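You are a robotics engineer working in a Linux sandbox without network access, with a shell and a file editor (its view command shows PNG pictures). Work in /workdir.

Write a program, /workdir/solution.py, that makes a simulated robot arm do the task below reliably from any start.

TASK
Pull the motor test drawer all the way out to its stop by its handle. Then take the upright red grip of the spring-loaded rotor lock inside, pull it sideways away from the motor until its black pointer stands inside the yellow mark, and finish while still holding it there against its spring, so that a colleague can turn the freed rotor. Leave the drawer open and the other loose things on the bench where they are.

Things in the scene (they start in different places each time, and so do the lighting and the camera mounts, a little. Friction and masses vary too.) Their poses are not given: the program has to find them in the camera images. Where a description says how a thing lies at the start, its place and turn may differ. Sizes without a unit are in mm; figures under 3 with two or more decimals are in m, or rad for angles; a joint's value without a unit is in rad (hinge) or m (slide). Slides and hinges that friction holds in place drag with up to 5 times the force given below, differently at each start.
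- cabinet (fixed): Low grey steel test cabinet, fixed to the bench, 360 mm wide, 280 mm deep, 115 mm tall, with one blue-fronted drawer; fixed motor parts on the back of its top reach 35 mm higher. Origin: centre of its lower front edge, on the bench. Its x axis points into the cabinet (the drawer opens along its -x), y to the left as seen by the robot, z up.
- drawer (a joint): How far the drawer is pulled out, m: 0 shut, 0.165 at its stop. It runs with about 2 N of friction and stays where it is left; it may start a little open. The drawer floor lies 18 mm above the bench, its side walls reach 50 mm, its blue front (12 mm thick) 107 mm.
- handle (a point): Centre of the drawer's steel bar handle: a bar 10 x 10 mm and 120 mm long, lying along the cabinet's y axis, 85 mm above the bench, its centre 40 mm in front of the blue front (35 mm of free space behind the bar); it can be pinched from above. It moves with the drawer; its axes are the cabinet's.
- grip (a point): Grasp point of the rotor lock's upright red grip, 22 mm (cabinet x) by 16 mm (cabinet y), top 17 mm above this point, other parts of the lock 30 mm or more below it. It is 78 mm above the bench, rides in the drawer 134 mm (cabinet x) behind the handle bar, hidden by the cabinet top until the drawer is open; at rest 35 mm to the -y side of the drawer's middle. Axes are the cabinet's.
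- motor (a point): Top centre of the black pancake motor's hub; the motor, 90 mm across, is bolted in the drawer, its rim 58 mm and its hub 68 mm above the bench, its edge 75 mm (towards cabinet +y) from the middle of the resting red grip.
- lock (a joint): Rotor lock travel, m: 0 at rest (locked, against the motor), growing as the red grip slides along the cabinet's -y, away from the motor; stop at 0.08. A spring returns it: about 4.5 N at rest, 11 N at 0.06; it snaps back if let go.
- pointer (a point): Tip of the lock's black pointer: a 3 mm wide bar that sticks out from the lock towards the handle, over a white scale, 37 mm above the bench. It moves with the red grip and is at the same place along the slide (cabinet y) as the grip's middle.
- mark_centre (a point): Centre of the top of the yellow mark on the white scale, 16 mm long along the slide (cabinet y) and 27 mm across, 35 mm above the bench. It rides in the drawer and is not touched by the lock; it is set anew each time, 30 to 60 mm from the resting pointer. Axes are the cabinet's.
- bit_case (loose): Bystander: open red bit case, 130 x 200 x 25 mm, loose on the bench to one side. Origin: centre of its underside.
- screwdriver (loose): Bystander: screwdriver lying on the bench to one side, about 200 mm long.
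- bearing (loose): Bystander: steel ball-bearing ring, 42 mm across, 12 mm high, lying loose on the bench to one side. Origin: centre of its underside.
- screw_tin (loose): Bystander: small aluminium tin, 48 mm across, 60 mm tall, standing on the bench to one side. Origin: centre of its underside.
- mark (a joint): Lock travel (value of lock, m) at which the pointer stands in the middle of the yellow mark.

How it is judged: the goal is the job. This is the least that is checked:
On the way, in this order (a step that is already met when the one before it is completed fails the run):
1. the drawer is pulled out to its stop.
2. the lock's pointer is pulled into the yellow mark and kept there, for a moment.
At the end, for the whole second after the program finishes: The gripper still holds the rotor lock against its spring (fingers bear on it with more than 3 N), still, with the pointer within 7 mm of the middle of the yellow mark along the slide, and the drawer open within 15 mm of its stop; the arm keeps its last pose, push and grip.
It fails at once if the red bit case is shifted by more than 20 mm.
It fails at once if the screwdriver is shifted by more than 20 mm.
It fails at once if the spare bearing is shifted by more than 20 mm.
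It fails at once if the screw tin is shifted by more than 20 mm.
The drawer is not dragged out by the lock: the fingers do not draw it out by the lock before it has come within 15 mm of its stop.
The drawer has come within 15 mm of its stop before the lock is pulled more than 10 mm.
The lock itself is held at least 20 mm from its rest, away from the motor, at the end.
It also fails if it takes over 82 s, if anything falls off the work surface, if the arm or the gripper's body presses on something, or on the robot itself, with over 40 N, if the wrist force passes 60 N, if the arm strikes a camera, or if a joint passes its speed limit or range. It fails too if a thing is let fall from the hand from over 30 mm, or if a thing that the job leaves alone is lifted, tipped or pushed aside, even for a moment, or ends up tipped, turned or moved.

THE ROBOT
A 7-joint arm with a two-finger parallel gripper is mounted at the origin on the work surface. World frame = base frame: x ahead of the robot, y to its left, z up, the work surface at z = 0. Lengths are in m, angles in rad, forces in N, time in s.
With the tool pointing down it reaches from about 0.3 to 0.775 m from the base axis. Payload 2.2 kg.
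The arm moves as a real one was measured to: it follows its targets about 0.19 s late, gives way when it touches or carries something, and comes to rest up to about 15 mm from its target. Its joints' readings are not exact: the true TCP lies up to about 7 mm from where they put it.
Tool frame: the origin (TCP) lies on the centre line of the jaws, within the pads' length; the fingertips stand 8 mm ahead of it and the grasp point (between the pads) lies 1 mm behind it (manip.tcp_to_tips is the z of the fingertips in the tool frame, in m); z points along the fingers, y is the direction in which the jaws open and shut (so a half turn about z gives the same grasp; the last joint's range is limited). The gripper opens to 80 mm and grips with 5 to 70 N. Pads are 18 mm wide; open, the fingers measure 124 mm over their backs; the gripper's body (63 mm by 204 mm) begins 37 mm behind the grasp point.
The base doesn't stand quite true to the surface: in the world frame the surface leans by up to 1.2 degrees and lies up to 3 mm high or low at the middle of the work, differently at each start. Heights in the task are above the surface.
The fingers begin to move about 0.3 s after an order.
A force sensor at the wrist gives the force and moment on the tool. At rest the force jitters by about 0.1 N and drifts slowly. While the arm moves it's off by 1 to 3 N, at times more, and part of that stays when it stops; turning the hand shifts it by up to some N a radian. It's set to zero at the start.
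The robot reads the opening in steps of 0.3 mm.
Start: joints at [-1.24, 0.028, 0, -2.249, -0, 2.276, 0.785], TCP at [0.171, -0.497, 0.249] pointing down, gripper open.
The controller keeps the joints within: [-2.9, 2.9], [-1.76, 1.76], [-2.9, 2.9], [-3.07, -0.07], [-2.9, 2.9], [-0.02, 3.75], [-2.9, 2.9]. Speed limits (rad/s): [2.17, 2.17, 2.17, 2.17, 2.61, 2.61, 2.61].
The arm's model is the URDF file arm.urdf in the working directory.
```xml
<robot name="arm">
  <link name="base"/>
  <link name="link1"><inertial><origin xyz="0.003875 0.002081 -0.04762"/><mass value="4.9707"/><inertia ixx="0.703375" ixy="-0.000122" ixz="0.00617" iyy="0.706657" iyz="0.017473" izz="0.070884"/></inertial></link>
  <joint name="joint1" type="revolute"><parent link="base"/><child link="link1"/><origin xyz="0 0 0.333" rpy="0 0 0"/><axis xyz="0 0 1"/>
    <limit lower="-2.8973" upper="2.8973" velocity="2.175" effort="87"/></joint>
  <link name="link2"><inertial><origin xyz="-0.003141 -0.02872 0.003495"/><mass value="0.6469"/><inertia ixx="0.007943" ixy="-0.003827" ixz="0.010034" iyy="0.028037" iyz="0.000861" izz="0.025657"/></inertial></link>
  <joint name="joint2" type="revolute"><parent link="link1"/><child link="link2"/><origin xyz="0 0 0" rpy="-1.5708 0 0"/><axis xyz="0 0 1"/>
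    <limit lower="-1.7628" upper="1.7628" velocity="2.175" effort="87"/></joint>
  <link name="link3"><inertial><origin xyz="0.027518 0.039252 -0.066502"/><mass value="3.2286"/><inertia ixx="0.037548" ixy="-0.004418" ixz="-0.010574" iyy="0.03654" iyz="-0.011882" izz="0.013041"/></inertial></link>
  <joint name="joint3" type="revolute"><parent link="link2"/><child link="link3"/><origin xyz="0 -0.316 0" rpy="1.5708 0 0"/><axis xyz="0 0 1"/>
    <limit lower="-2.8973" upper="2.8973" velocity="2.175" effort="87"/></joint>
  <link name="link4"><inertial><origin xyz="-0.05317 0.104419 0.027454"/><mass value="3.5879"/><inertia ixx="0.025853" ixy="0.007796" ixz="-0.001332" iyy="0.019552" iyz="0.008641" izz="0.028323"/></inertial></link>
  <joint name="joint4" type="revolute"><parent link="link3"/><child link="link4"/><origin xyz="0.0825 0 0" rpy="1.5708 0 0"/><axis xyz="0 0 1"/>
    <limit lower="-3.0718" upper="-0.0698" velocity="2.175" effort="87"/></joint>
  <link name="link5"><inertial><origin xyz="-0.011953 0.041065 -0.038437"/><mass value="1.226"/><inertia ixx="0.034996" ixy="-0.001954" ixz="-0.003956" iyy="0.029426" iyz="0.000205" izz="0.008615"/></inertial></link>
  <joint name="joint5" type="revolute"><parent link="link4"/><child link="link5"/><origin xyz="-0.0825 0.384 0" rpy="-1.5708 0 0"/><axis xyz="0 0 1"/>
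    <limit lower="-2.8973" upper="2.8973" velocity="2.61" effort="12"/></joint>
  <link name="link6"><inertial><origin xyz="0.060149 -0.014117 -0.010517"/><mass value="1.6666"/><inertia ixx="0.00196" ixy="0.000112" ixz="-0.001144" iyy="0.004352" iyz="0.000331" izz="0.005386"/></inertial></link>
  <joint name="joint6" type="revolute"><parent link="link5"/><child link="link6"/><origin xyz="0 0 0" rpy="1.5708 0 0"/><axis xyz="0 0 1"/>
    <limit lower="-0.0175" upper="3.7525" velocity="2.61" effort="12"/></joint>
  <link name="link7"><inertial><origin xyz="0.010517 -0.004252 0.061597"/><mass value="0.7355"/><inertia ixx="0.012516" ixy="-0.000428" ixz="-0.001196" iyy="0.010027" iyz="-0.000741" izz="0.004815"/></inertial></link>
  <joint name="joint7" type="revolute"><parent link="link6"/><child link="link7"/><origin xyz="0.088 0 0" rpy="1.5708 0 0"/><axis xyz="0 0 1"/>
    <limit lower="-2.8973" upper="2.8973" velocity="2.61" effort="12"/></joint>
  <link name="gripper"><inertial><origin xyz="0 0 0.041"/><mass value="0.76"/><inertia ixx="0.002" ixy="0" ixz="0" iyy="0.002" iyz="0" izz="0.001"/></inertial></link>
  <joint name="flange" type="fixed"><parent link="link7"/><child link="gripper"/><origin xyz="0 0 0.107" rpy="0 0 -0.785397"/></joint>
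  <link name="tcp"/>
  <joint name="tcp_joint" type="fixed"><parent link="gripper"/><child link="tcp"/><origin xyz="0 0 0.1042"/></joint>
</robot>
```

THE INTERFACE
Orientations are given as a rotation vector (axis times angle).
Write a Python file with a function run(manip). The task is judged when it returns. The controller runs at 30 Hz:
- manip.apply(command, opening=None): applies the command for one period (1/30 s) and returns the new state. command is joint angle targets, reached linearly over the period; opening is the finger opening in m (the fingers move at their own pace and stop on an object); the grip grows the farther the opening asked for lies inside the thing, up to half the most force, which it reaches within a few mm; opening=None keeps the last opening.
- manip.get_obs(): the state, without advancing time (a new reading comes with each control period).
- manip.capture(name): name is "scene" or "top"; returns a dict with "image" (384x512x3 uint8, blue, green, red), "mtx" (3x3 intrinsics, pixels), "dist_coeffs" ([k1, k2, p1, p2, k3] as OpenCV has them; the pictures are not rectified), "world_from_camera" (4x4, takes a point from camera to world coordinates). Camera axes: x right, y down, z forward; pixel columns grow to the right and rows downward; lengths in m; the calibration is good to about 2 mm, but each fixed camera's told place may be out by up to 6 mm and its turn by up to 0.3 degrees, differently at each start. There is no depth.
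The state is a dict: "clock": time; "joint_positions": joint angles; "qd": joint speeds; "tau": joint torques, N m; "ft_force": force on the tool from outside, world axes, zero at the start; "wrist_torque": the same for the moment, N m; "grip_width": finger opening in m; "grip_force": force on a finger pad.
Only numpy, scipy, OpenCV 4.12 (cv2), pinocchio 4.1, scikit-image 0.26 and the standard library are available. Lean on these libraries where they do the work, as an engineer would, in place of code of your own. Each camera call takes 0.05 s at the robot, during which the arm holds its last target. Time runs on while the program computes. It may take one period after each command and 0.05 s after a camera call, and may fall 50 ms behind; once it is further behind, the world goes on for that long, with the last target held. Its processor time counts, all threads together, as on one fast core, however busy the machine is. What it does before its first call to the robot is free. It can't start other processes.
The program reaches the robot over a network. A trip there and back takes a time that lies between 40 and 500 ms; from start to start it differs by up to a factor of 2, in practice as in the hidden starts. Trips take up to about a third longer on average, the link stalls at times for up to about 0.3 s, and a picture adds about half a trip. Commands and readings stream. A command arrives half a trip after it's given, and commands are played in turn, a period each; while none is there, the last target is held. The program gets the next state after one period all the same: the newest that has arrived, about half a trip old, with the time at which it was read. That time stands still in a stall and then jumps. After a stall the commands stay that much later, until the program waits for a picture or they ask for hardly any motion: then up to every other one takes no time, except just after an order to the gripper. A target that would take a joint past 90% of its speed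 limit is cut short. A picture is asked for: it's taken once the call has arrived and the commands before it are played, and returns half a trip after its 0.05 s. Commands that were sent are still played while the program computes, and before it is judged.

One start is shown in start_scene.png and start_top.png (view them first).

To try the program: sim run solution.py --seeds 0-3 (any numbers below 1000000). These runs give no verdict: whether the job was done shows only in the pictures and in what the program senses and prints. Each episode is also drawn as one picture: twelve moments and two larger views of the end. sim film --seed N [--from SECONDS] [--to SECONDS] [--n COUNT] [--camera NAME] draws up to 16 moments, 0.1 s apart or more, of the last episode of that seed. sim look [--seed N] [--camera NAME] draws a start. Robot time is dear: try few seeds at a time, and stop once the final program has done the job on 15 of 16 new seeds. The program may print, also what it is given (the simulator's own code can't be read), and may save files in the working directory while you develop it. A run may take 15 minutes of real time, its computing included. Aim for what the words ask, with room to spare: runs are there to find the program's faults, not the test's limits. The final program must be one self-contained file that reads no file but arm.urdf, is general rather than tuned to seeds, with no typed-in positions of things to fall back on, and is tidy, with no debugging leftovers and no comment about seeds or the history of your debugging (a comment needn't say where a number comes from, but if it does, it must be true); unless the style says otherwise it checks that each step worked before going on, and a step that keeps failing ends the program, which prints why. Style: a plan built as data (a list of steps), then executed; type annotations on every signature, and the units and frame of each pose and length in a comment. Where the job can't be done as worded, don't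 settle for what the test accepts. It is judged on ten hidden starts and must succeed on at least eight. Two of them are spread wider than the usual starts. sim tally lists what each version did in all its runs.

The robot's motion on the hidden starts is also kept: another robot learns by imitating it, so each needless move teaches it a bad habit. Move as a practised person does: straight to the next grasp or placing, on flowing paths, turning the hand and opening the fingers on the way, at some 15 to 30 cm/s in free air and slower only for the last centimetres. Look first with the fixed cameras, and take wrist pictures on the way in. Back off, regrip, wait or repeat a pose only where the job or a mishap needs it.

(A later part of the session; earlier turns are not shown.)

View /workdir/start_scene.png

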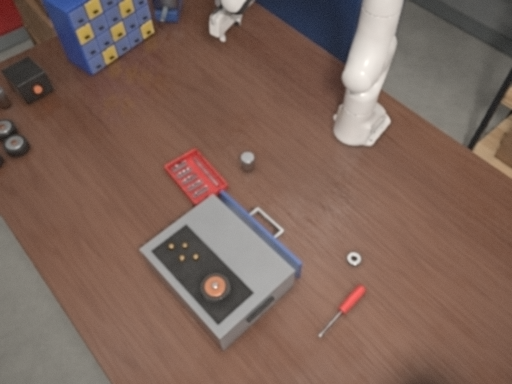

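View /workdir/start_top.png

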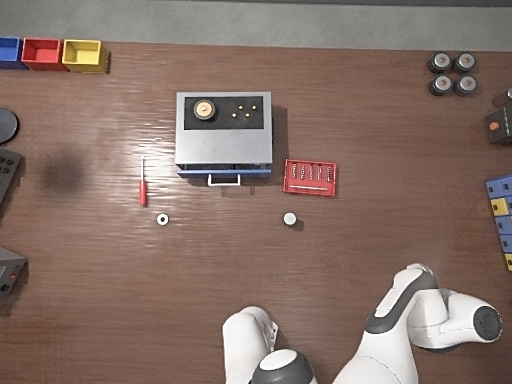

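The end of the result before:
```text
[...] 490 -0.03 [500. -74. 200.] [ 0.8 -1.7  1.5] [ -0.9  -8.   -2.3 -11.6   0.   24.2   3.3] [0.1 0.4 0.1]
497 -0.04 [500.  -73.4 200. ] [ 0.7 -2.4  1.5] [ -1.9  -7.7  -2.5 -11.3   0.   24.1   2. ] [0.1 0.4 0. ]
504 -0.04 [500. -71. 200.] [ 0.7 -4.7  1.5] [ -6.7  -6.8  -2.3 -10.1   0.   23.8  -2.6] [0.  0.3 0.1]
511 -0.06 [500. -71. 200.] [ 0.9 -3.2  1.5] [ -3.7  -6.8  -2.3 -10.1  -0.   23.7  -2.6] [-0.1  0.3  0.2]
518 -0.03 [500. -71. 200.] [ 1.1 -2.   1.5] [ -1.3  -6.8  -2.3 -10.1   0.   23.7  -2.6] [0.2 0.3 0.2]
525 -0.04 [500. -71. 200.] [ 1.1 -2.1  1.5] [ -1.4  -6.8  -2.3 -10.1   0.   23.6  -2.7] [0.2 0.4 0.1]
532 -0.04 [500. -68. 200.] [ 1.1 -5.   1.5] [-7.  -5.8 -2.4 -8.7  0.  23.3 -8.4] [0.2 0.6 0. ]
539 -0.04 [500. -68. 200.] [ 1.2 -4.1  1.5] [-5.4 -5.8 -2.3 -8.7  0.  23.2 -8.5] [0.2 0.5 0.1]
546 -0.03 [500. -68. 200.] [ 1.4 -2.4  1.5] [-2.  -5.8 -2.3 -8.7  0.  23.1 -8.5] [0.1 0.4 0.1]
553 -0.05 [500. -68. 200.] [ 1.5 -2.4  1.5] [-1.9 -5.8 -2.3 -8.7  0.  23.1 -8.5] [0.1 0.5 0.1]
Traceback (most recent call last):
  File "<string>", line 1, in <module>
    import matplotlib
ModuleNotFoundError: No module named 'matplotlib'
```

```bash
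cd /workdir; cat > dev/draft.py <<'E'
import sys
E
cat dev/vis.py >> dev/draft.py; cat >> dev/draft.py <<'E'
import pinocchio as pin, pickle, time
R=Rotation
m=pin.buildModelFromUrdf('arm.urdf'); D=m.createData(); F=m.getFrameId('tcp')
def fk(q):
    pin.framesForwardKinematics(m,D,q); return D.oMf[F].homogeneous.copy()
def ik(q,G):
    q=q.copy()
    for _ in range(3):
        T=fk(q); J=pin.computeFrameJacobian(m,D,q,F,pin.LOCAL_WORLD_ALIGNED)
        e=np.r_[G[:3,3]-T[:3,3],pin.log3(G[:3,:3]@T[:3,:3].T)]
        Ji=np.linalg.pinv(J); n=np.zeros(7); n[2]=-q[2]*.5
        q+=Ji@e+(np.eye(7)-Ji@J)@n
    return q
def handle(shots,C):
    xs=np.arange(-.26,-.03,.0005); sc=0
    for s,c in zip(shots,C):
        pr=np.median(sample(s,c,grid(xs,np.linspace(-.045,.045,31),.088))[...,:2].mean(-1),axis=1)
        pr=gaussian_filter1d(pr,4); sc=sc+pr-np.maximum(np.roll(pr,20),np.roll(pr,-20))
    return xs[sc.argmax()]
def run(manip):
    o=manip.get_obs(); q=o['joint_positions'].copy(); log=[]; pics=[]
    sh=[manip.capture('top'),manip.capture('scene')]
    p,W,C=fit(sh,coarse(sh[0])[1:]); Wi=np.linalg.inv(W); hx=handle(sh,C); print(p[:6],hx)
    def snap(tag):
        pics.append((tag,len(log),[manip.capture('top'),manip.capture('scene')]))
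    cur=Wi@fk(q)
    def step(op=None):
        nonlocal q,o
        q=ik(q,W@cur); o=manip.apply(q,op); log.append((q.copy(),o))
    def hold(t,op=None):
        for i in range(int(t*30)): step(op)
    def go(legs,op=None):
        nonlocal cur
        R0=cur[:3,:3].copy(); X=[np.r_[cur[:3,3],0,0,0]]; t=[0]
        for pp,Rm,v in legs:
            X.append(np.r_[pp,pin.log3(Rm@R0.T)]); d=X[-1]-X[-2]; t.append(t[-1]+max(np.linalg.norm(d[:3])/v,np.linalg.norm(d[3:])/1.5))
        ts=np.arange(0,t[-1]+1/30,1/30); X=np.array(X); w=np.hanning(17)[1:-1]; w/=w.sum()
        S=np.stack([np.convolve(np.pad(np.interp(ts,t,x),14,mode='edge'),w,'valid') for x in X.T],1)
        for s in S:
            cur=pose(s[:3],s[3:]); cur[:3,:3]=cur[:3,:3]@R0; step(op)
    def ori(yaw,tilt): return (R.from_euler('y',tilt,degrees=True)*R.from_euler('z',yaw,degrees=True)*R.from_euler('x',180,degrees=True)).as_matrix()
    def here(): return (Wi@fk(o['joint_positions']))[:3,3]
    A=ori(-90,-14); B=ori(0,12); up=-A[:,2]
    h=np.array([hx,0,.085])
    go([(h+up*.11,A,.28),(h+up*.04,A,.15),(h,A,.06)],.03); hold(.5); snap('pre'); hold(1.,0.0)
    e=np.array([-.217-.012,0,.085])
    go([(e+[.03,0,0],A,.12),(e-[.01,0,0],A,.04)]); hold(1.); x=here(); x[1:]=cur[1:3,3]; go([(x,A,.05)]); hold(.3); hold(.2,.03); snap('open'); hold(.5)
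    g=np.array([x[0]+.134,-.035+.002,.080]); ub=-B[:,2]
    go([(x+up*.06,A,.15),(g+ub*.07,B,.2),(g,B,.07)],.04); hold(.5); snap('atgrip'); hold(1.2,0.0); snap('closed')
    go([(g+[0,-.055,0],B,.04)]); hold(1.2); snap('end')
    pickle.dump(dict(log=log,pics=pics,W=W,C=C,sh=sh),open(f'/workdir/data/run{time.time():.3f}.pkl','wb'))
E
sim run dev/draft.py --seeds 1
cat > dev/pl.py <<'E'
import sys,glob; sys.path.insert(0,'dev')
from draft import *
np.set_printoptions(precision=1,suppress=True,linewidth=220)
f=sorted(glob.glob('data/run*'))[int(sys.argv[1])]; d=pickle.load(open(f,'rb')); Wi=np.linalg.inv(d['W']); L=d['log']
for i in range(int(sys.argv[2]),len(L),int(sys.argv[3])):
    q,o=L[i]; A=Wi@fk(q);B=Wi@fk(o['joint_positions'])
    print(i,'%.2f'%o['clock'],A[:3,3]*1e3,B[:3,3]*1e3,np.degrees(pin.log3(B[:3,:3]@A[:3,:3].T)),'F',Wi[:3,:3]@o['ft_force'],'w %.1f %.0f'%(o['grip_width']*1e3,o['grip_force']))
print([(t,i) for t,i,_ in d['pics']])
cv2.imwrite('dev/r.png',np.vstack([np.hstack([sample(p[2][k],d['C'][k],grid(np.arange(.05,-.3,-.001),np.arange(.18,-.2,-.001),.035)) for p in d['pics']]) for k in (0,1)]).clip(0,255).astype(np.uint8))
E
python3 dev/pl.py -1 80 5
```

View /workdir/dev/r.png

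```text
seed 1: ran (23.87 s)
  peaks (forces smoothed over 0.04 s; joint_speed as a share of its limit): {'wrist_N': 14.92, 'joint_speed': 0.76}
  printed:
    [ 0.5885331   0.20936456 -0.00307926  0.00547028  0.01500733  0.26891554] -0.06349999999999983
seed 1 drawn, picture: /workdir/pics/film_13_1.png
1 run
80 3.17 [-143.1  -59.8  197.8] [-214.  -129.7  212. ] [0.  1.5 1.2] F [-0.1  0.3  0.4] w 30.1 0
85 3.33 [-113.   -25.9  193.7] [-184.1  -95.2  209.8] [0.1 1.5 1.2] F [-0.8  0.2 -1.1] w 30.1 0
90 3.50 [-91.4  -4.2 182.3] [-154.2  -60.5  206.9] [0.2 1.4 1.1] F [-0.9  0.4 -0.3] w 30.1 0
95 3.65 [-82.4  -0.  160.6] [-127.9  -30.2  203.5] [0.3 0.9 0.9] F [ 0.5  0.5 -1.4] w 30.1 0
100 3.83 [-76.5  -0.  137.2] [-102.6   -3.9  192. ] [0.5 0.5 0.8] F [0.5 1.3 0.3] w 30.1 0
105 3.99 [-72.3  -0.  120.1] [-91.1   1.5 171.3] [0.5 0.5 0.6] F [-0.8  1.1  0.1] w 30.1 0
110 4.16 [-69.6  -0.  109.4] [-84.8  -0.9 146. ] [0.3 0.7 0.5] F [ 0.5 -0.1  0.4] w 30.1 0
115 4.33 [-67.2  -0.   99.7] [-79.7  -1.6 125.1] [0.3 0.9 0.4] F [-0.3 -0.3  0.3] w 30.1 0
120 4.48 [-64.9  -0.   90.6] [-76.2  -1.3 114. ] [0.2 0.9 0.4] F [0.  0.3 0.2] w 30.1 0
125 4.67 [-63.7  -0.   85.7] [-72.8  -1.  104.5] [0.2 0.9 0.4] F [ 0.2 -0.5 -0.2] w 30.1 0
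130 4.83 [-63.5  -0.   85. ] [-70.6  -0.9  96.5] [0.2 0.9 0.4] F [ 0.2  0.3 -0.3] w 30.1 0
135 5.00 [-63.5  -0.   85. ] [-68.9  -0.8  89.8] [0.2 1.  0.4] F [-0.4 -0.2  0.2] w 30.1 0
140 5.16 [-63.5  -0.   85. ] [-67.8  -0.7  87.8] [0.2 1.  0.4] F [-0.  -0.1  0.1] w 30.1 0
145 5.31 [-63.5  -0.   85. ] [-67.2  -0.6  88.1] [0.2 1.  0.4] F [-0.1  0.2  0.3] w 30.1 0
150 6.07 [-63.5  -0.   85. ] [-67.1  -0.6  88.2] [0.2 1.  0.4] F [-0.   0.2  0.1] w 30.1 0
155 6.23 [-63.5  -0.   85. ] [-67.   -0.6  88.2] [0.2 1.  0.4] F [0.1 0.1 0.1] w 30.1 0
160 6.39 [-63.5  -0.   85. ] [-67.   -0.6  88.2] [0.2 1.  0.4] F [-0.1  0.1  0.3] w 27.7 0
165 6.56 [-63.5  -0.   85. ] [-61.7  -0.6  89.6] [0.2 0.2 0.4] F [ 6.9  0.5 -1.7] w 12.8 3
170 6.72 [-63.5  -0.   85. ] [-60.9  -0.6  89.7] [0.2 0.2 0.4] F [-1.3 -0.3  4.6] w 11.1 35
175 6.88 [-63.5   0.   85. ] [-60.9  -0.6  89.7] [0.2 0.2 0.4] F [-0.9 -0.1  3.6] w 11.1 35
180 7.07 [-64.4  -0.   85. ] [-60.9  -0.6  89.7] [0.2 0.2 0.4] F [-1.  -0.2  3.6] w 11.1 35
185 7.22 [-73.2  -0.   85. ] [-60.9  -0.6  89.7] [0.2 0.2 0.4] F [-0.9 -0.3  3.6] w 11.1 35
190 7.39 [-91.5  -0.   85. ] [-60.9  -0.6  89.7] [0.2 0.2 0.4] F [ 0.4 -0.3  3.4] w 11.1 35
195 7.57 [-111.5   -0.    85. ] [-61.2  -0.5  89.6] [ 0.2 -0.1  0.4] F [8.  0.  1.2] w 11.1 35
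200 7.72 [-131.5   -0.    85. ] [-65.4  -0.4  89.4] [ 0.3 -1.   0.4] F [10.  -0.   3.4] w 11.1 35
205 7.90 [-151.5   -0.    85. ] [-81.3  -0.3  89.4] [ 0.2 -1.3  0.4] F [9.  0.5 3.6] w 11.1 35
210 8.06 [-171.5   -0.    85. ] [-100.4   -0.1   89.3] [ 0.2 -1.2  0.4] F [8.5 2.2 3.3] w 11.1 35
215 8.22 [-190.3   -0.    85. ] [-120.1    0.    89.3] [ 0.1 -1.2  0.4] F [9.2 1.4 2.4] w 11.1 35
220 8.39 [-202.6   -0.    85. ] [-141.4    0.2   89.2] [-0.  -1.2  0.4] F [8.7 0.9 3.8] w 11.1 35
225 8.56 [-209.8   -0.    85. ] [-160.8    0.4   89.2] [-0.1 -1.2  0.4] F [8.1 1.9 2.8] w 11.1 35
230 8.72 [-216.5   -0.    85. ] [-176.3    0.5   89.2] [-0.2 -1.   0.4] F [7.7 1.4 2.4] w 11.1 35
235 8.89 [-223.2   -0.    85. ] [-186.3    0.6   89.1] [-0.4 -0.9  0.4] F [7.4 0.3 1.9] w 11.1 35
240 9.04 [-229.8   -0.    85. ] [-192.5    0.7   89.1] [-0.6 -0.9  0.4] F [ 8.2 -0.4  1.9] w 11.1 35
245 9.22 [-235.9   -0.    85. ] [-199.4    0.6   89. ] [-1.4 -1.   3.4] F [8.8 2.1 2.2] w 11.1 37
250 9.40 [-238.7   -0.    85. ] [-205.2    0.3   88.9] [-2.5 -1.1  7.5] F [7.9 2.8 0.9] w 12.1 40
255 9.56 [-239.   -0.   85.] [-209.8   -0.1   88.8] [-3.4 -1.2 11.4] F [8.5 3.  2.2] w 12.8 44
260 9.73 [-239.   -0.   85.] [-213.8   -0.4   88.8] [-4.1 -1.2 14.3] F [8.1 2.6 2.1] w 13.8 47
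265 9.89 [-239.   -0.   85.] [-215.7   -0.6   88.8] [-4.4 -1.2 15.6] F [7.8 2.4 1.8] w 14.2 49
270 10.07 [-239.   -0.   85.] [-216.2   -0.6   88.8] [-4.4 -1.2 16. ] F [12.6  3.2 -3. ] w 14.2 50
275 10.22 [-239.   -0.   85.] [-216.2   -0.6   88.8] [-4.4 -1.2 16. ] F [13.4  3.  -4.5] w 14.2 50
280 10.39 [-239.   -0.   85.] [-216.2   -0.6   88.8] [-4.4 -1.2 16. ] F [13.6  3.  -5.2] w 14.2 50
285 10.56 [-239.    0.   85.] [-216.2   -0.6   88.8] [-4.4 -1.2 16. ] F [13.7  3.  -5.2] w 14.2 50
290 10.73 [-238.3   -0.    85. ] [-216.2   -0.6   88.8] [-4.4 -1.2 16. ] F [13.8  3.  -5.2] w 14.2 50
295 10.90 [-233.6   -0.    85. ] [-216.2   -0.6   88.8] [-4.4 -1.2 16. ] F [13.8  3.  -5.2] w 14.2 50
300 11.06 [-225.7   -0.    85. ] [-216.2   -0.6   88.9] [-4.4 -1.2 16. ] F [13.4  3.2 -5.5] w 14.2 50
305 11.23 [-218.8   -0.    85. ] [-216.    -0.6   88.9] [-4.3 -1.2 15.8] F [5.8 3.3 0.3] w 14.2 49
310 11.40 [-216.3   -0.    85. ] [-215.8   -0.6   88.9] [-3.5 -1.1 13.4] F [-1.6  1.7  6.8] w 13.5 41
315 11.56 [-216.2   -0.    85. ] [-215.6   -0.6   88.9] [-2.6 -0.9 10.3] F [-5.5  1.9  9.3] w 12.8 35
320 11.73 [-216.2   -0.    85. ] [-215.5   -0.5   89. ] [-1.9 -0.7  8.1] F [-5.9  0.2  9.2] w 12.5 32
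325 11.89 [-216.2   -0.    85. ] [-215.5   -0.5   89. ] [-1.7 -0.7  7.3] F [-5.6  0.1  9.3] w 12.1 32
330 12.62 [-216.2   -0.    85. ] [-216.    -1.1   87.9] [-1.6 -0.5  6.7] F [0.  0.1 0.3] w 29.8 0
335 12.79 [-216.2   -0.    85. ] [-216.    -1.    87.9] [-1.5 -0.5  6.7] F [0.  0.2 0.3] w 30.1 0
340 12.96 [-216.2   -0.    85. ] [-216.    -1.    87.9] [-1.5 -0.5  6.7] F [0.  0.1 0.4] w 30.1 0
345 13.12 [-216.2   -0.    85. ] [-216.    -1.    87.9] [-1.5 -0.5  6.7] F [0.1 0.2 0.4] w 30.1 0
350 13.27 [-217.1   -0.    88.6] [-216.    -1.    87.9] [-1.5 -0.5  6.7] F [0.1 0.2 0.2] w 30.1 0
355 13.46 [-221.1   -0.   104.8] [-215.8   -1.2   87.9] [-1.5 -0.5  6.5] F [-0.1 -0.   0.3] w 30.1 0
360 13.62 [-225.7   -0.2  127.7] [-212.9   -1.7   88.8] [-0.5 -0.7  2.7] F [ 0.2 -0.5 -0.1] w 37.4 0
365 13.79 [-218.    -2.5  141.6] [-209.6   -2.3   95.9] [ 0.4 -1.7 -6.6] F [ 0.4 -0.9 -1. ] w 39.8 0
370 13.96 [-195.5   -7.1  144.4] [-211.3   -1.5  114.7] [  0.1  -4.1 -18.7] F [-0.3  1.4  0.4] w 40.1 0
375 14.12 [-170.4  -12.2  145.2] [-211.    -2.3  134.4] [ -0.1  -6.1 -26.8] F [-0.5  0.3  0.4] w 40.1 0
380 14.29 [-145.2  -17.3  146. ] [-200.4   -6.9  145.6] [ -0.1  -6.8 -29.2] F [-0.5  0.5  1. ] w 40.1 0
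385 14.46 [-120.1  -22.4  146.8] [-180.   -11.2  153.9] [ -0.1  -7.3 -29.7] F [ 0.1  2.3 -0.2] w 40.1 0
390 14.62 [-95.  -27.5 147.5] [-157.1  -15.7  157.3] [  0.3  -7.6 -30.8] F [0.6 0.8 0.4] w 40.1 0
395 14.78 [-75.3 -31.6 146. ] [-132.   -19.9  158. ] [  0.7  -7.  -28.3] F [ 0.9 -0.8 -0.3] w 40.1 0
400 14.96 [-70.2 -32.9 137.9] [-105.8  -25.   157.9] [  0.5  -4.7 -17.8] F [-0.5 -0.7 -0.4] w 40.1 0
405 15.12 [-72.3 -33.  126.6] [-83.6 -28.8 154.7] [ 0.3 -2.6 -7.2] F [0.8 0.2 0.2] w 40.1 0
410 15.28 [-74.7 -33.  115.2] [-73.2 -30.5 144.7] [ 0.3 -1.7 -2.8] F [ 0.9  1.2 -0.1] w 40.1 0
415 15.45 [-77.1 -33.  103.8] [-74.7 -31.3 130.2] [ 0.3 -0.4 -1.4] F [-0.2  0.5 -0. ] w 40.1 0
420 15.62 [-79.6 -33.   92.4] [-77.5 -31.6 120.2] [ 0.3  0.5 -1.1] F [-0.1  0.4 -0.1] w 40.1 0
425 15.78 [-81.5 -33.   83.2] [-77.7 -31.8 110.9] [ 0.3  0.6 -1.1] F [ 0.4  0.5 -0.7] w 40.1 0
430 15.96 [-82.2 -33.   80.1] [-77.8 -32.9 102.1] [ 0.1  0.5 -1. ] F [0.3 0.4 0.7] w 40.1 0
435 16.12 [-82.2 -33.   80. ] [-79.8 -33.1  91.5] [ 0.1  0.6 -1. ] F [-0.3  0.1 -0.7] w 40.1 0
440 16.29 [-82.2 -33.   80. ] [-81.2 -33.3  84.7] [ 0.1  0.7 -1. ] F [ 0.5  0.7 -0.2] w 40.1 0
445 16.45 [-82.2 -33.   80. ] [-81.3 -33.3  83.8] [ 0.1  0.8 -1. ] F [0.4 0.4 0. ] w 40.1 0
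450 17.17 [-82.2 -33.   80. ] [-81.2 -33.3  83.8] [ 0.1  0.7 -1. ] F [ 0.2  0.3 -0. ] w 40.1 0
455 17.33 [-82.2 -33.   80. ] [-81.2 -33.3  83.8] [ 0.1  0.7 -1. ] F [ 0.1  0.5 -0.1] w 40.1 0
460 17.51 [-82.2 -33.   80. ] [-81.2 -33.3  83.8] [ 0.1  0.7 -1. ] F [ 0.3  0.5 -0.1] w 40.1 0
465 17.67 [-82.2 -33.   80. ] [-81.2 -36.2  83.7] [-0.1  0.8 -1. ] F [-0.4 -5.  -0.8] w 32.5 3
470 17.82 [-82.2 -33.   80. ] [-81.4 -43.7  83.6] [-0.4  0.8 -1. ] F [-0.  -7.7 -0.7] w 17.0 4
475 17.99 [-82.2 -33.   80. ] [-81.5 -44.3  83.6] [-0.4  0.8 -0.8] F [ 0.2 -4.4 -0.1] w 15.9 35
480 18.18 [-82.2 -33.   80. ] [-81.4 -44.3  83.6] [-0.4  0.8 -0.8] F [ 0.1 -4.5 -0. ] w 15.9 35
485 18.90 [-82.2 -33.   80. ] [-81.5 -44.3  83.6] [-0.4  0.8 -0.8] F [ 0.2 -4.5  0.1] w 15.9 35
490 19.07 [-82.2 -33.6  80. ] [-81.5 -44.3  83.6] [-0.4  0.8 -0.8] F [ 0.2 -4.5  0.1] w 15.9 35
495 19.23 [-82.2 -37.3  80. ] [-81.5 -44.3  83.6] [-0.4  0.8 -0.8] F [ 0.1 -4.5 -0.1] w 15.9 35
500 19.39 [-82.2 -43.7  80. ] [-81.4 -44.3  83.6] [-0.4  0.8 -0.8] F [ 0.2 -4.6 -0. ] w 15.9 35
505 19.55 [-82.2 -50.3  80. ] [-81.5 -44.4  83.6] [-0.4  0.8 -0.7] F [ 0.2 -2.  -0.1] w 15.9 35
510 19.73 [-82.2 -57.   80. ] [-81.5 -44.6  83.6] [-0.4  0.8 -0.7] F [ 0.1  1.9 -0. ] w 15.9 35
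515 19.90 [-82.2 -63.7  80. ] [-81.4 -44.8  83.6] [-0.3  0.8 -0.6] F [ 0.1  5.  -0.1] w 15.9 35
520 20.07 [-82.2 -70.3  80. ] [-81.5 -46.4  83.6] [-0.2  0.8 -0.6] F [-0.6  5.7  0.3] w 15.9 35
525 20.23 [-82.2 -77.   80. ] [-81.5 -51.7  83.6] [-0.   0.8 -0.7] F [ 0.9  6.8 -0.7] w 15.9 35
530 20.40 [-82.2 -83.4  80. ] [-81.6 -57.6  83.7] [ 0.1  0.8 -0.7] F [ 0.9  6.7 -1.4] w 15.9 35
535 20.57 [-82.2 -87.3  80. ] [-81.6 -62.8  83.7] [ 0.2  0.7 -0.7] F [ 1.3  7.  -1.1] w 15.9 35
540 20.73 [-82.2 -88.   80. ] [-81.6 -67.5  83.7] [ 0.3  0.7 -0.7] F [ 1.6  7.4 -0.9] w 15.9 35
545 20.89 [-82.2 -88.   80. ] [-81.7 -70.8  83.7] [ 0.3  0.7 -0.8] F [ 1.4  7.5 -1.3] w 15.9 35
550 21.06 [-82.2 -88.   80. ] [-81.7 -71.4  83.7] [ 0.3  0.6 -0.7] F [ 1.8  7.9 -1.1] w 15.9 35
555 21.23 [-82.2 -88.   80. ] [-81.7 -71.4  83.7] [ 0.3  0.6 -0.7] F [ 1.9  7.9 -1.2] w 15.9 35
560 21.39 [-82.2 -88.   80. ] [-81.7 -71.4  83.7] [ 0.3  0.6 -0.7] F [ 1.8  7.8 -1.1] w 15.9 35
565 21.55 [-82.2 -88.   80. ] [-81.7 -71.4  83.7] [ 0.3  0.6 -0.7] F [ 1.9  7.9 -1.1] w 15.9 35
570 21.73 [-82.2 -88.   80. ] [-81.7 -71.4  83.7] [ 0.3  0.6 -0.7] F [ 1.7  7.7 -1.1] w 15.9 35
575 21.88 [-82.2 -88.   80. ] [-81.7 -71.4  83.7] [ 0.3  0.6 -0.7] F [ 1.9  7.8 -1.1] w 15.9 35
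[('pre', 146), ('open', 329), ('atgrip', 449), ('closed', 485), ('end', 578)]
```

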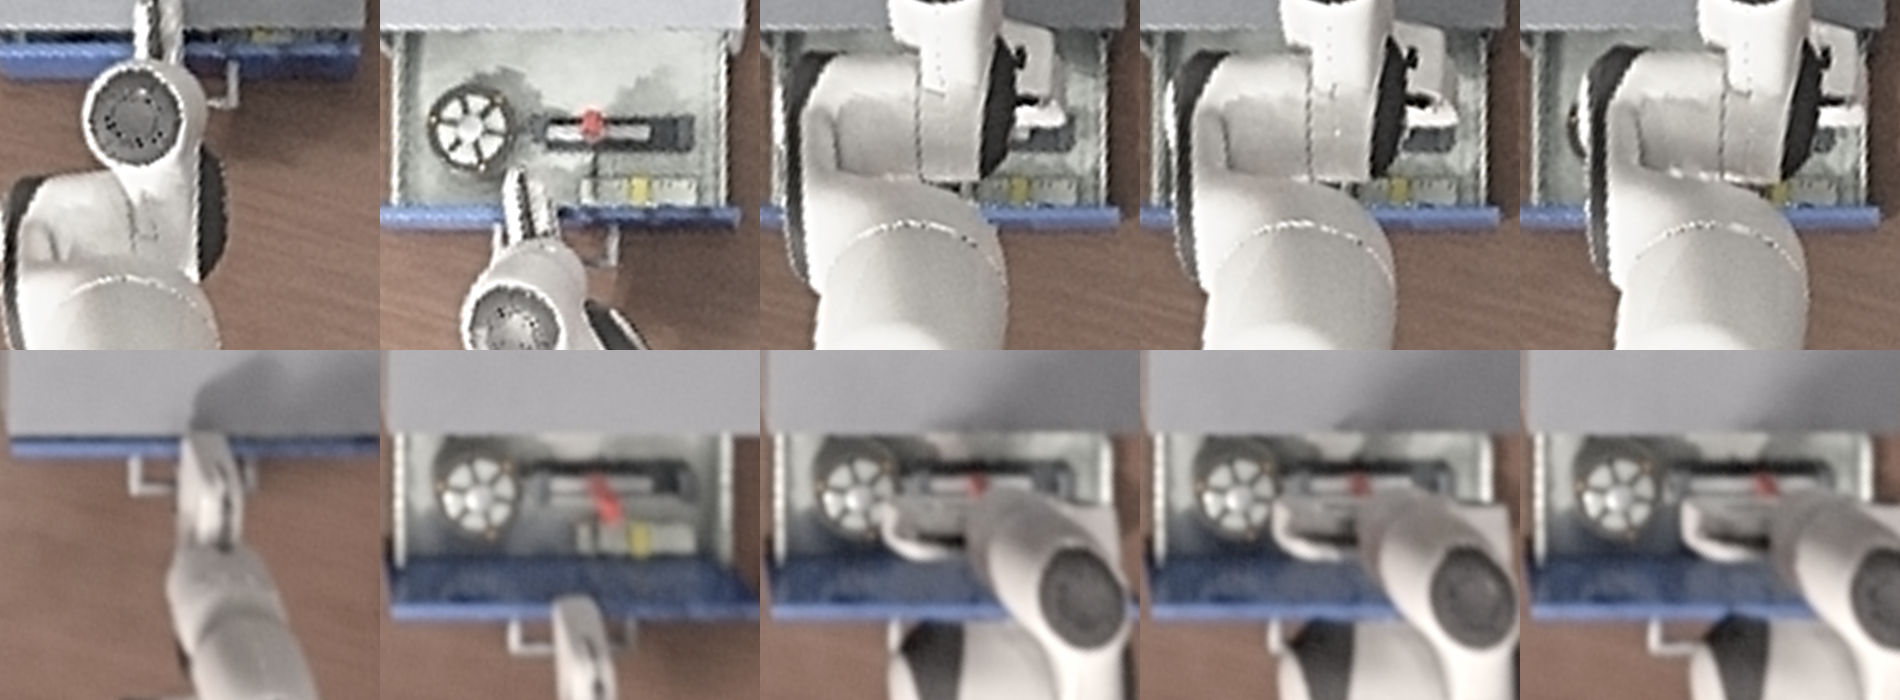

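```bash
cd /workdir; python3 - <<'E'
import pickle,glob,numpy as np
np.set_printoptions(precision=2,suppress=True,linewidth=200)
d=pickle.load(open(sorted(glob.glob('data/run*'))[-1],'rb'))
for i in range(0,580,20): print(i,d['log'][i][0],d['log'][i][1]['joint_positions'],d['log'][i][1]['wrist_torque'])
E
```

View /workdir/pics/film_13_1.png

```text
0 [-1.24  0.03  0.   -2.25  0.    2.28  0.79] [-1.24  0.03  0.   -2.25 -0.    2.28  0.79] [ 0. -0. -0.]
20 [-1.07 -0.18  0.01 -2.52  0.05  2.35  0.94] [-1.21  0.01  0.   -2.28  0.    2.28  0.81] [-0.13  0.07 -0.  ]
40 [-0.66 -0.39  0.02 -2.78  0.13  2.44  1.31] [-0.89 -0.25  0.02 -2.62  0.07  2.36  1.09] [-0.04  0.04 -0.  ]
60 [-0.17 -0.34  0.02 -2.81  0.14  2.6   1.8 ] [-0.44 -0.38  0.03 -2.79  0.13  2.48  1.52] [-0.06  0.08 -0.02]
80 [ 0.23 -0.05  0.01 -2.58  0.04  2.74  2.29] [ 0.04 -0.26  0.03 -2.75  0.12  2.66  2.02] [-0.08  0.23  0.01]
100 [ 0.35  0.26 -0.   -2.39 -0.04  2.87  2.47] [ 0.33  0.07  0.02 -2.46 -0.    2.75  2.42] [0.02 0.24 0.02]
120 [ 0.35  0.4  -0.   -2.33 -0.05  2.96  2.48] [ 0.34  0.31  0.01 -2.37 -0.02  2.9   2.45] [-0.1   0.27  0.  ]
140 [ 0.34  0.41 -0.   -2.33 -0.06  2.97  2.49] [ 0.34  0.4   0.01 -2.33 -0.03  2.94  2.46] [-0.09  0.27  0.  ]
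160 [ 0.34  0.41 -0.   -2.33 -0.06  2.97  2.49] [ 0.34  0.4   0.01 -2.33 -0.03  2.94  2.46] [-0.09  0.28  0.  ]
180 [ 0.34  0.41 -0.   -2.33 -0.06  2.97  2.49] [ 0.34  0.41  0.01 -2.32 -0.03  2.95  2.46] [-0.24  0.58 -0.  ]
200 [ 0.36  0.29 -0.01 -2.55 -0.11  3.07  2.54] [ 0.34  0.4   0.   -2.35 -0.05  2.99  2.47] [ 0.4  -1.31 -0.01]
220 [ 0.38  0.17 -0.07 -2.77 -0.31  3.17  2.72] [ 0.35  0.26 -0.01 -2.6  -0.15  3.11  2.57] [ 0.61 -1.07  0.01]
240 [ 0.27  0.14 -0.05 -2.8  -0.78  3.18  3.09] [ 0.37  0.18 -0.08 -2.74 -0.45  3.16  2.83] [ 0.43 -0.96 -0.09]
260 [ 0.18  0.13 -0.   -2.8  -0.95  3.17  3.23] [ 0.24  0.16 -0.03 -2.75 -0.86  3.17  2.9 ] [ 1.22 -0.79 -1.1 ]
280 [ 0.18  0.13 -0.   -2.8  -0.95  3.17  3.23] [ 0.21  0.15 -0.01 -2.75 -0.9   3.17  2.9 ] [ 1.52 -1.53 -1.21]
300 [ 0.19  0.15  0.02 -2.78 -0.82  3.17  3.12] [ 0.21  0.15 -0.01 -2.75 -0.9   3.17  2.9 ] [ 1.52 -1.46 -1.2 ]
320 [ 0.23  0.16  0.   -2.77 -0.69  3.17  3.01] [ 0.21  0.15  0.01 -2.77 -0.74  3.17  2.9 ] [-0.34  1.23 -0.24]
340 [ 0.23  0.16  0.   -2.77 -0.68  3.17  3.01] [ 0.22  0.15  0.01 -2.78 -0.71  3.17  2.9 ] [-0.09  0.32  0.01]
360 [ 0.36 -0.04  0.   -2.86 -0.12  3.05  2.55] [ 0.22  0.15  0.02 -2.78 -0.63  3.17  2.9 ] [-0.11  0.32 -0.03]
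380 [ 0.31  0.12  0.   -2.46  0.19  2.56  1.42] [ 0.37 -0.04 -0.   -2.74  0.14  2.85  2.  ] [-0.14  0.24 -0.  ]
400 [ 0.29  0.4   0.   -2.01  0.01  2.19  0.8 ] [ 0.29  0.23 -0.01 -2.22  0.1   2.32  1.04] [-0.04 -0.22  0.02]
420 [ 0.29  0.46  0.   -2.06  0.02  2.29  0.79] [ 0.29  0.42 -0.01 -2.04  0.03  2.22  0.8 ] [ 0.08 -0.31  0.01]
440 [ 0.29  0.48  0.   -2.07  0.02  2.32  0.79] [ 0.29  0.48 -0.01 -2.05  0.03  2.29  0.8 ] [ 0.08 -0.34  0.01]
460 [ 0.29  0.48  0.   -2.07  0.02  2.32  0.79] [ 0.29  0.48 -0.01 -2.05  0.03  2.29  0.8 ] [ 0.09 -0.33 -0.  ]
480 [ 0.29  0.48 -0.   -2.07  0.02  2.32  0.79] [ 0.28  0.48 -0.01 -2.05  0.01  2.3   0.79] [-1.01 -0.58  0.43]
500 [ 0.27  0.48 -0.   -2.07  0.01  2.32  0.78] [ 0.28  0.48 -0.01 -2.05  0.01  2.3   0.79] [-1.02 -0.58  0.42]
520 [ 0.22  0.48 -0.   -2.06 -0.    2.32  0.74] [ 0.27  0.48 -0.01 -2.05  0.01  2.3   0.78] [ 0.79  0.02 -0.24]
540 [ 0.19  0.49 -0.   -2.06 -0.01  2.32  0.72] [ 0.23  0.48 -0.01 -2.05  0.01  2.3   0.75] [ 0.98 -0.23 -0.29]
560 [ 0.19  0.49 -0.   -2.06 -0.01  2.32  0.72] [ 0.22  0.48 -0.   -2.05  0.01  2.3   0.74] [ 0.95 -0.23 -0.3 ]
```

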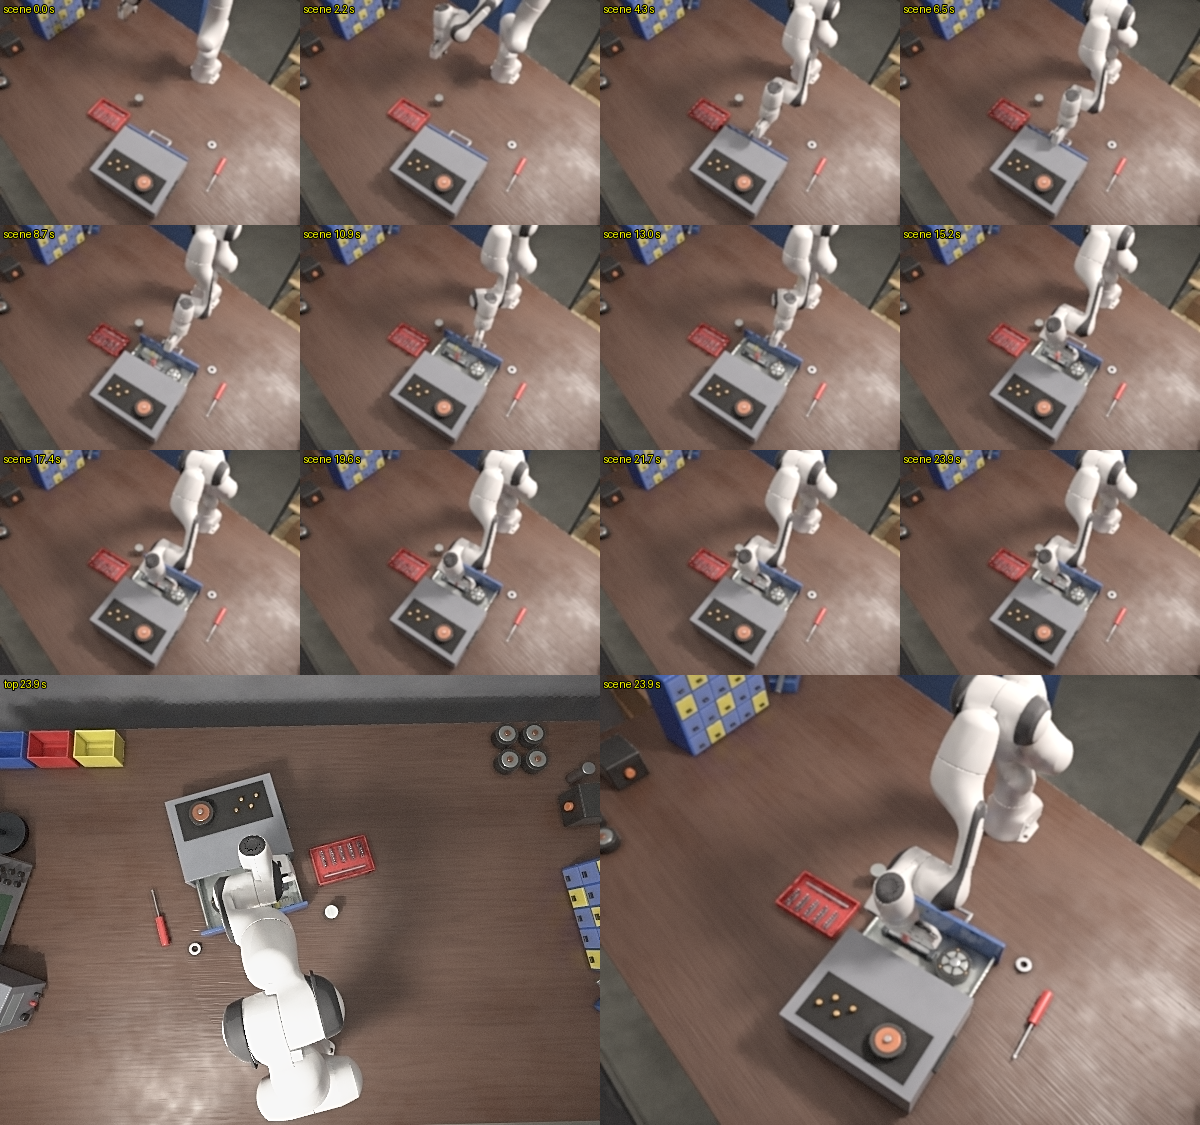

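```bash
cd /workdir; cat > dev/k.py <<'E'
import sys,glob; sys.path.insert(0,'dev')
from draft import *
np.set_printoptions(precision=2,suppress=True,linewidth=220)
L=pickle.load(open(sorted(glob.glob('data/id*'))[0],'rb')); d=pickle.load(open(sorted(glob.glob('data/run*'))[0],'rb'))['log']
Kq=np.diag([40,30,50,25,35,25,10.])
for kx in (400,750):
  for fr in (F,m.getFrameId('gripper')):
    print(kx,fr)
    for q,o in [L[i] for i in (130,195,275,355,425,553)]+[d[i] for i in (155,455,495,570)]:
        qm=o['joint_positions']; J=pin.computeFrameJacobian(m,D,qm,fr,pin.LOCAL_WORLD_ALIGNED); Jt=pin.computeFrameJacobian(m,D,qm,F,pin.LOCAL_WORLD_ALIGNED)
        K=Kq+J.T@np.diag([kx]*3+[15]*3)@J
        f=o['ft_force']*(np.linalg.norm(o['ft_force'])>3)
        print(K@(q-qm)+Jt[:3].T@f, 1/np.diag(Jt[:3]@np.linalg.inv(K)@Jt[:3].T))
E
python3 dev/k.py
```

```text
400 19
[ 0.58  0.58 -0.5   0.18  0.18 -0.77  0.38] [718.07 487.7  521.91]
[ 0.57 -0.01 -0.51 -0.44  0.17  0.94  0.38] [690.42 486.65 541.88]
[ 0.57 -0.88 -0.51 -1.02  0.22  0.81  0.37] [690.19 582.77 666.92]
[-0.68  0.77 -0.23 -0.22 -0.19 -0.97 -0.31] [683.32 506.23 573.49]
[-0.67  0.96 -0.1  -0.24 -0.18 -1.03 -0.31] [679.24 506.74 569.86]
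[ 0.45  0.87  0.49 -0.64  0.11 -1.08  0.15] [680.11 506.23 569.97]
[ 0.13  0.58 -0.39  0.62 -0.8   1.    0.4 ] [628.59 501.16 595.48]
[ 0.15  0.74  0.61 -0.87 -0.59  0.74 -0.34] [617.99 490.89 571.67]
[-0.84  0.68 -0.09 -0.74 -0.27  0.81 -0.27] [619.84 489.63 571.96]
[-0.47  0.97  1.06 -0.1  -0.82  1.01 -0.4 ] [624.41 486.84 571.85]
400 17
[ 0.59  0.62 -0.5   0.35  0.14 -0.72  0.38] [564.6  440.96 507.08]
[ 0.61  0.   -0.47 -0.67  0.14  0.86  0.38] [537.27 443.34 526.35]
[ 0.53 -1.02 -0.53 -1.21  0.18  0.86  0.37] [546.06 559.65 626.76]
[-0.68  0.72 -0.22  0.08 -0.12 -0.86 -0.31] [536.33 468.13 546.79]
[-0.67  0.92 -0.09  0.08 -0.12 -0.92 -0.31] [535.16 466.4  543.65]
[ 0.44  0.77  0.48 -0.27  0.05 -0.92  0.15] [535.33 466.26 543.88]
[ 0.28  0.87 -0.25  0.19 -0.82  0.81  0.4 ] [496.55 436.07 538.66]
[ 0.29  0.74  0.75 -1.02 -0.59  0.69 -0.34] [483.87 446.33 574.42]
[-0.86  0.69 -0.26 -0.91 -0.5   0.75 -0.27] [484.64 445.65 574.8 ]
[-0.46  1.03  1.41 -0.31 -0.3   0.9  -0.4 ] [485.99 444.41 574.54]
750 19
[ 0.81  0.61 -0.27  0.21  0.23 -0.74  0.38] [1076.2   837.7   876.73]
[ 0.78  0.33 -0.28 -0.7   0.2   0.88  0.38] [1052.85  836.65  900.22]
[ 0.78 -0.74 -0.32 -1.59  0.25  0.54  0.37] [1069.88  932.77 1044.94]
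[-1.14  0.97 -0.68 -0.44 -0.25 -1.04 -0.31] [1049.91  856.31  935.87]
[-1.08  1.25 -0.51 -0.49 -0.24 -1.09 -0.31] [1045.49  857.37  931.8 ]
[ 0.83  1.22  0.88 -1.12  0.16 -1.26  0.15] [1046.35  856.74  931.91]
[ 0.18  0.9  -0.34  0.85 -0.8   1.09  0.4 ] [999.64 854.62 964.45]
[ 0.2   1.55  0.67 -1.48 -0.58  0.61 -0.34] [981.65 842.73 933.27]
[ 0.49  1.42  1.38 -1.26 -0.03  0.7  -0.27] [983.53 841.22 933.57]
[-3.64  1.67 -2.43 -0.46 -1.4   1.01 -0.4 ] [988.18 837.91 933.48]
750 17
[ 0.83  0.7  -0.26  0.52  0.16 -0.65  0.38] [779.37 721.52 857.02]
[ 0.87  0.35 -0.21 -1.13  0.14  0.73  0.38] [755.91 730.37 882.58]
[ 0.71 -1.   -0.35 -1.95  0.18  0.63  0.37] [791.21 864.86 997.08]
[-1.13  0.88 -0.67  0.12 -0.12 -0.84 -0.31] [765.7  763.67 901.83]
[-1.08  1.17 -0.5   0.1  -0.12 -0.9  -0.31] [765.37 760.01 898.24]
[ 0.82  1.02  0.86 -0.44  0.05 -0.95  0.15] [765.17 760.14 898.57]
[ 0.45  1.45 -0.07  0.03 -0.84  0.74  0.4 ] [744.85 723.8  878.49]
[ 0.46  1.55  0.93 -1.77 -0.58  0.51 -0.34] [707.38 726.99 944.51]
[ 0.44  1.45  1.07 -1.59 -0.45  0.58 -0.27] [707.67 726.67 944.96]
[-3.61  1.78 -1.78 -0.84 -0.42  0.79 -0.4 ] [707.58 726.71 944.69]
```

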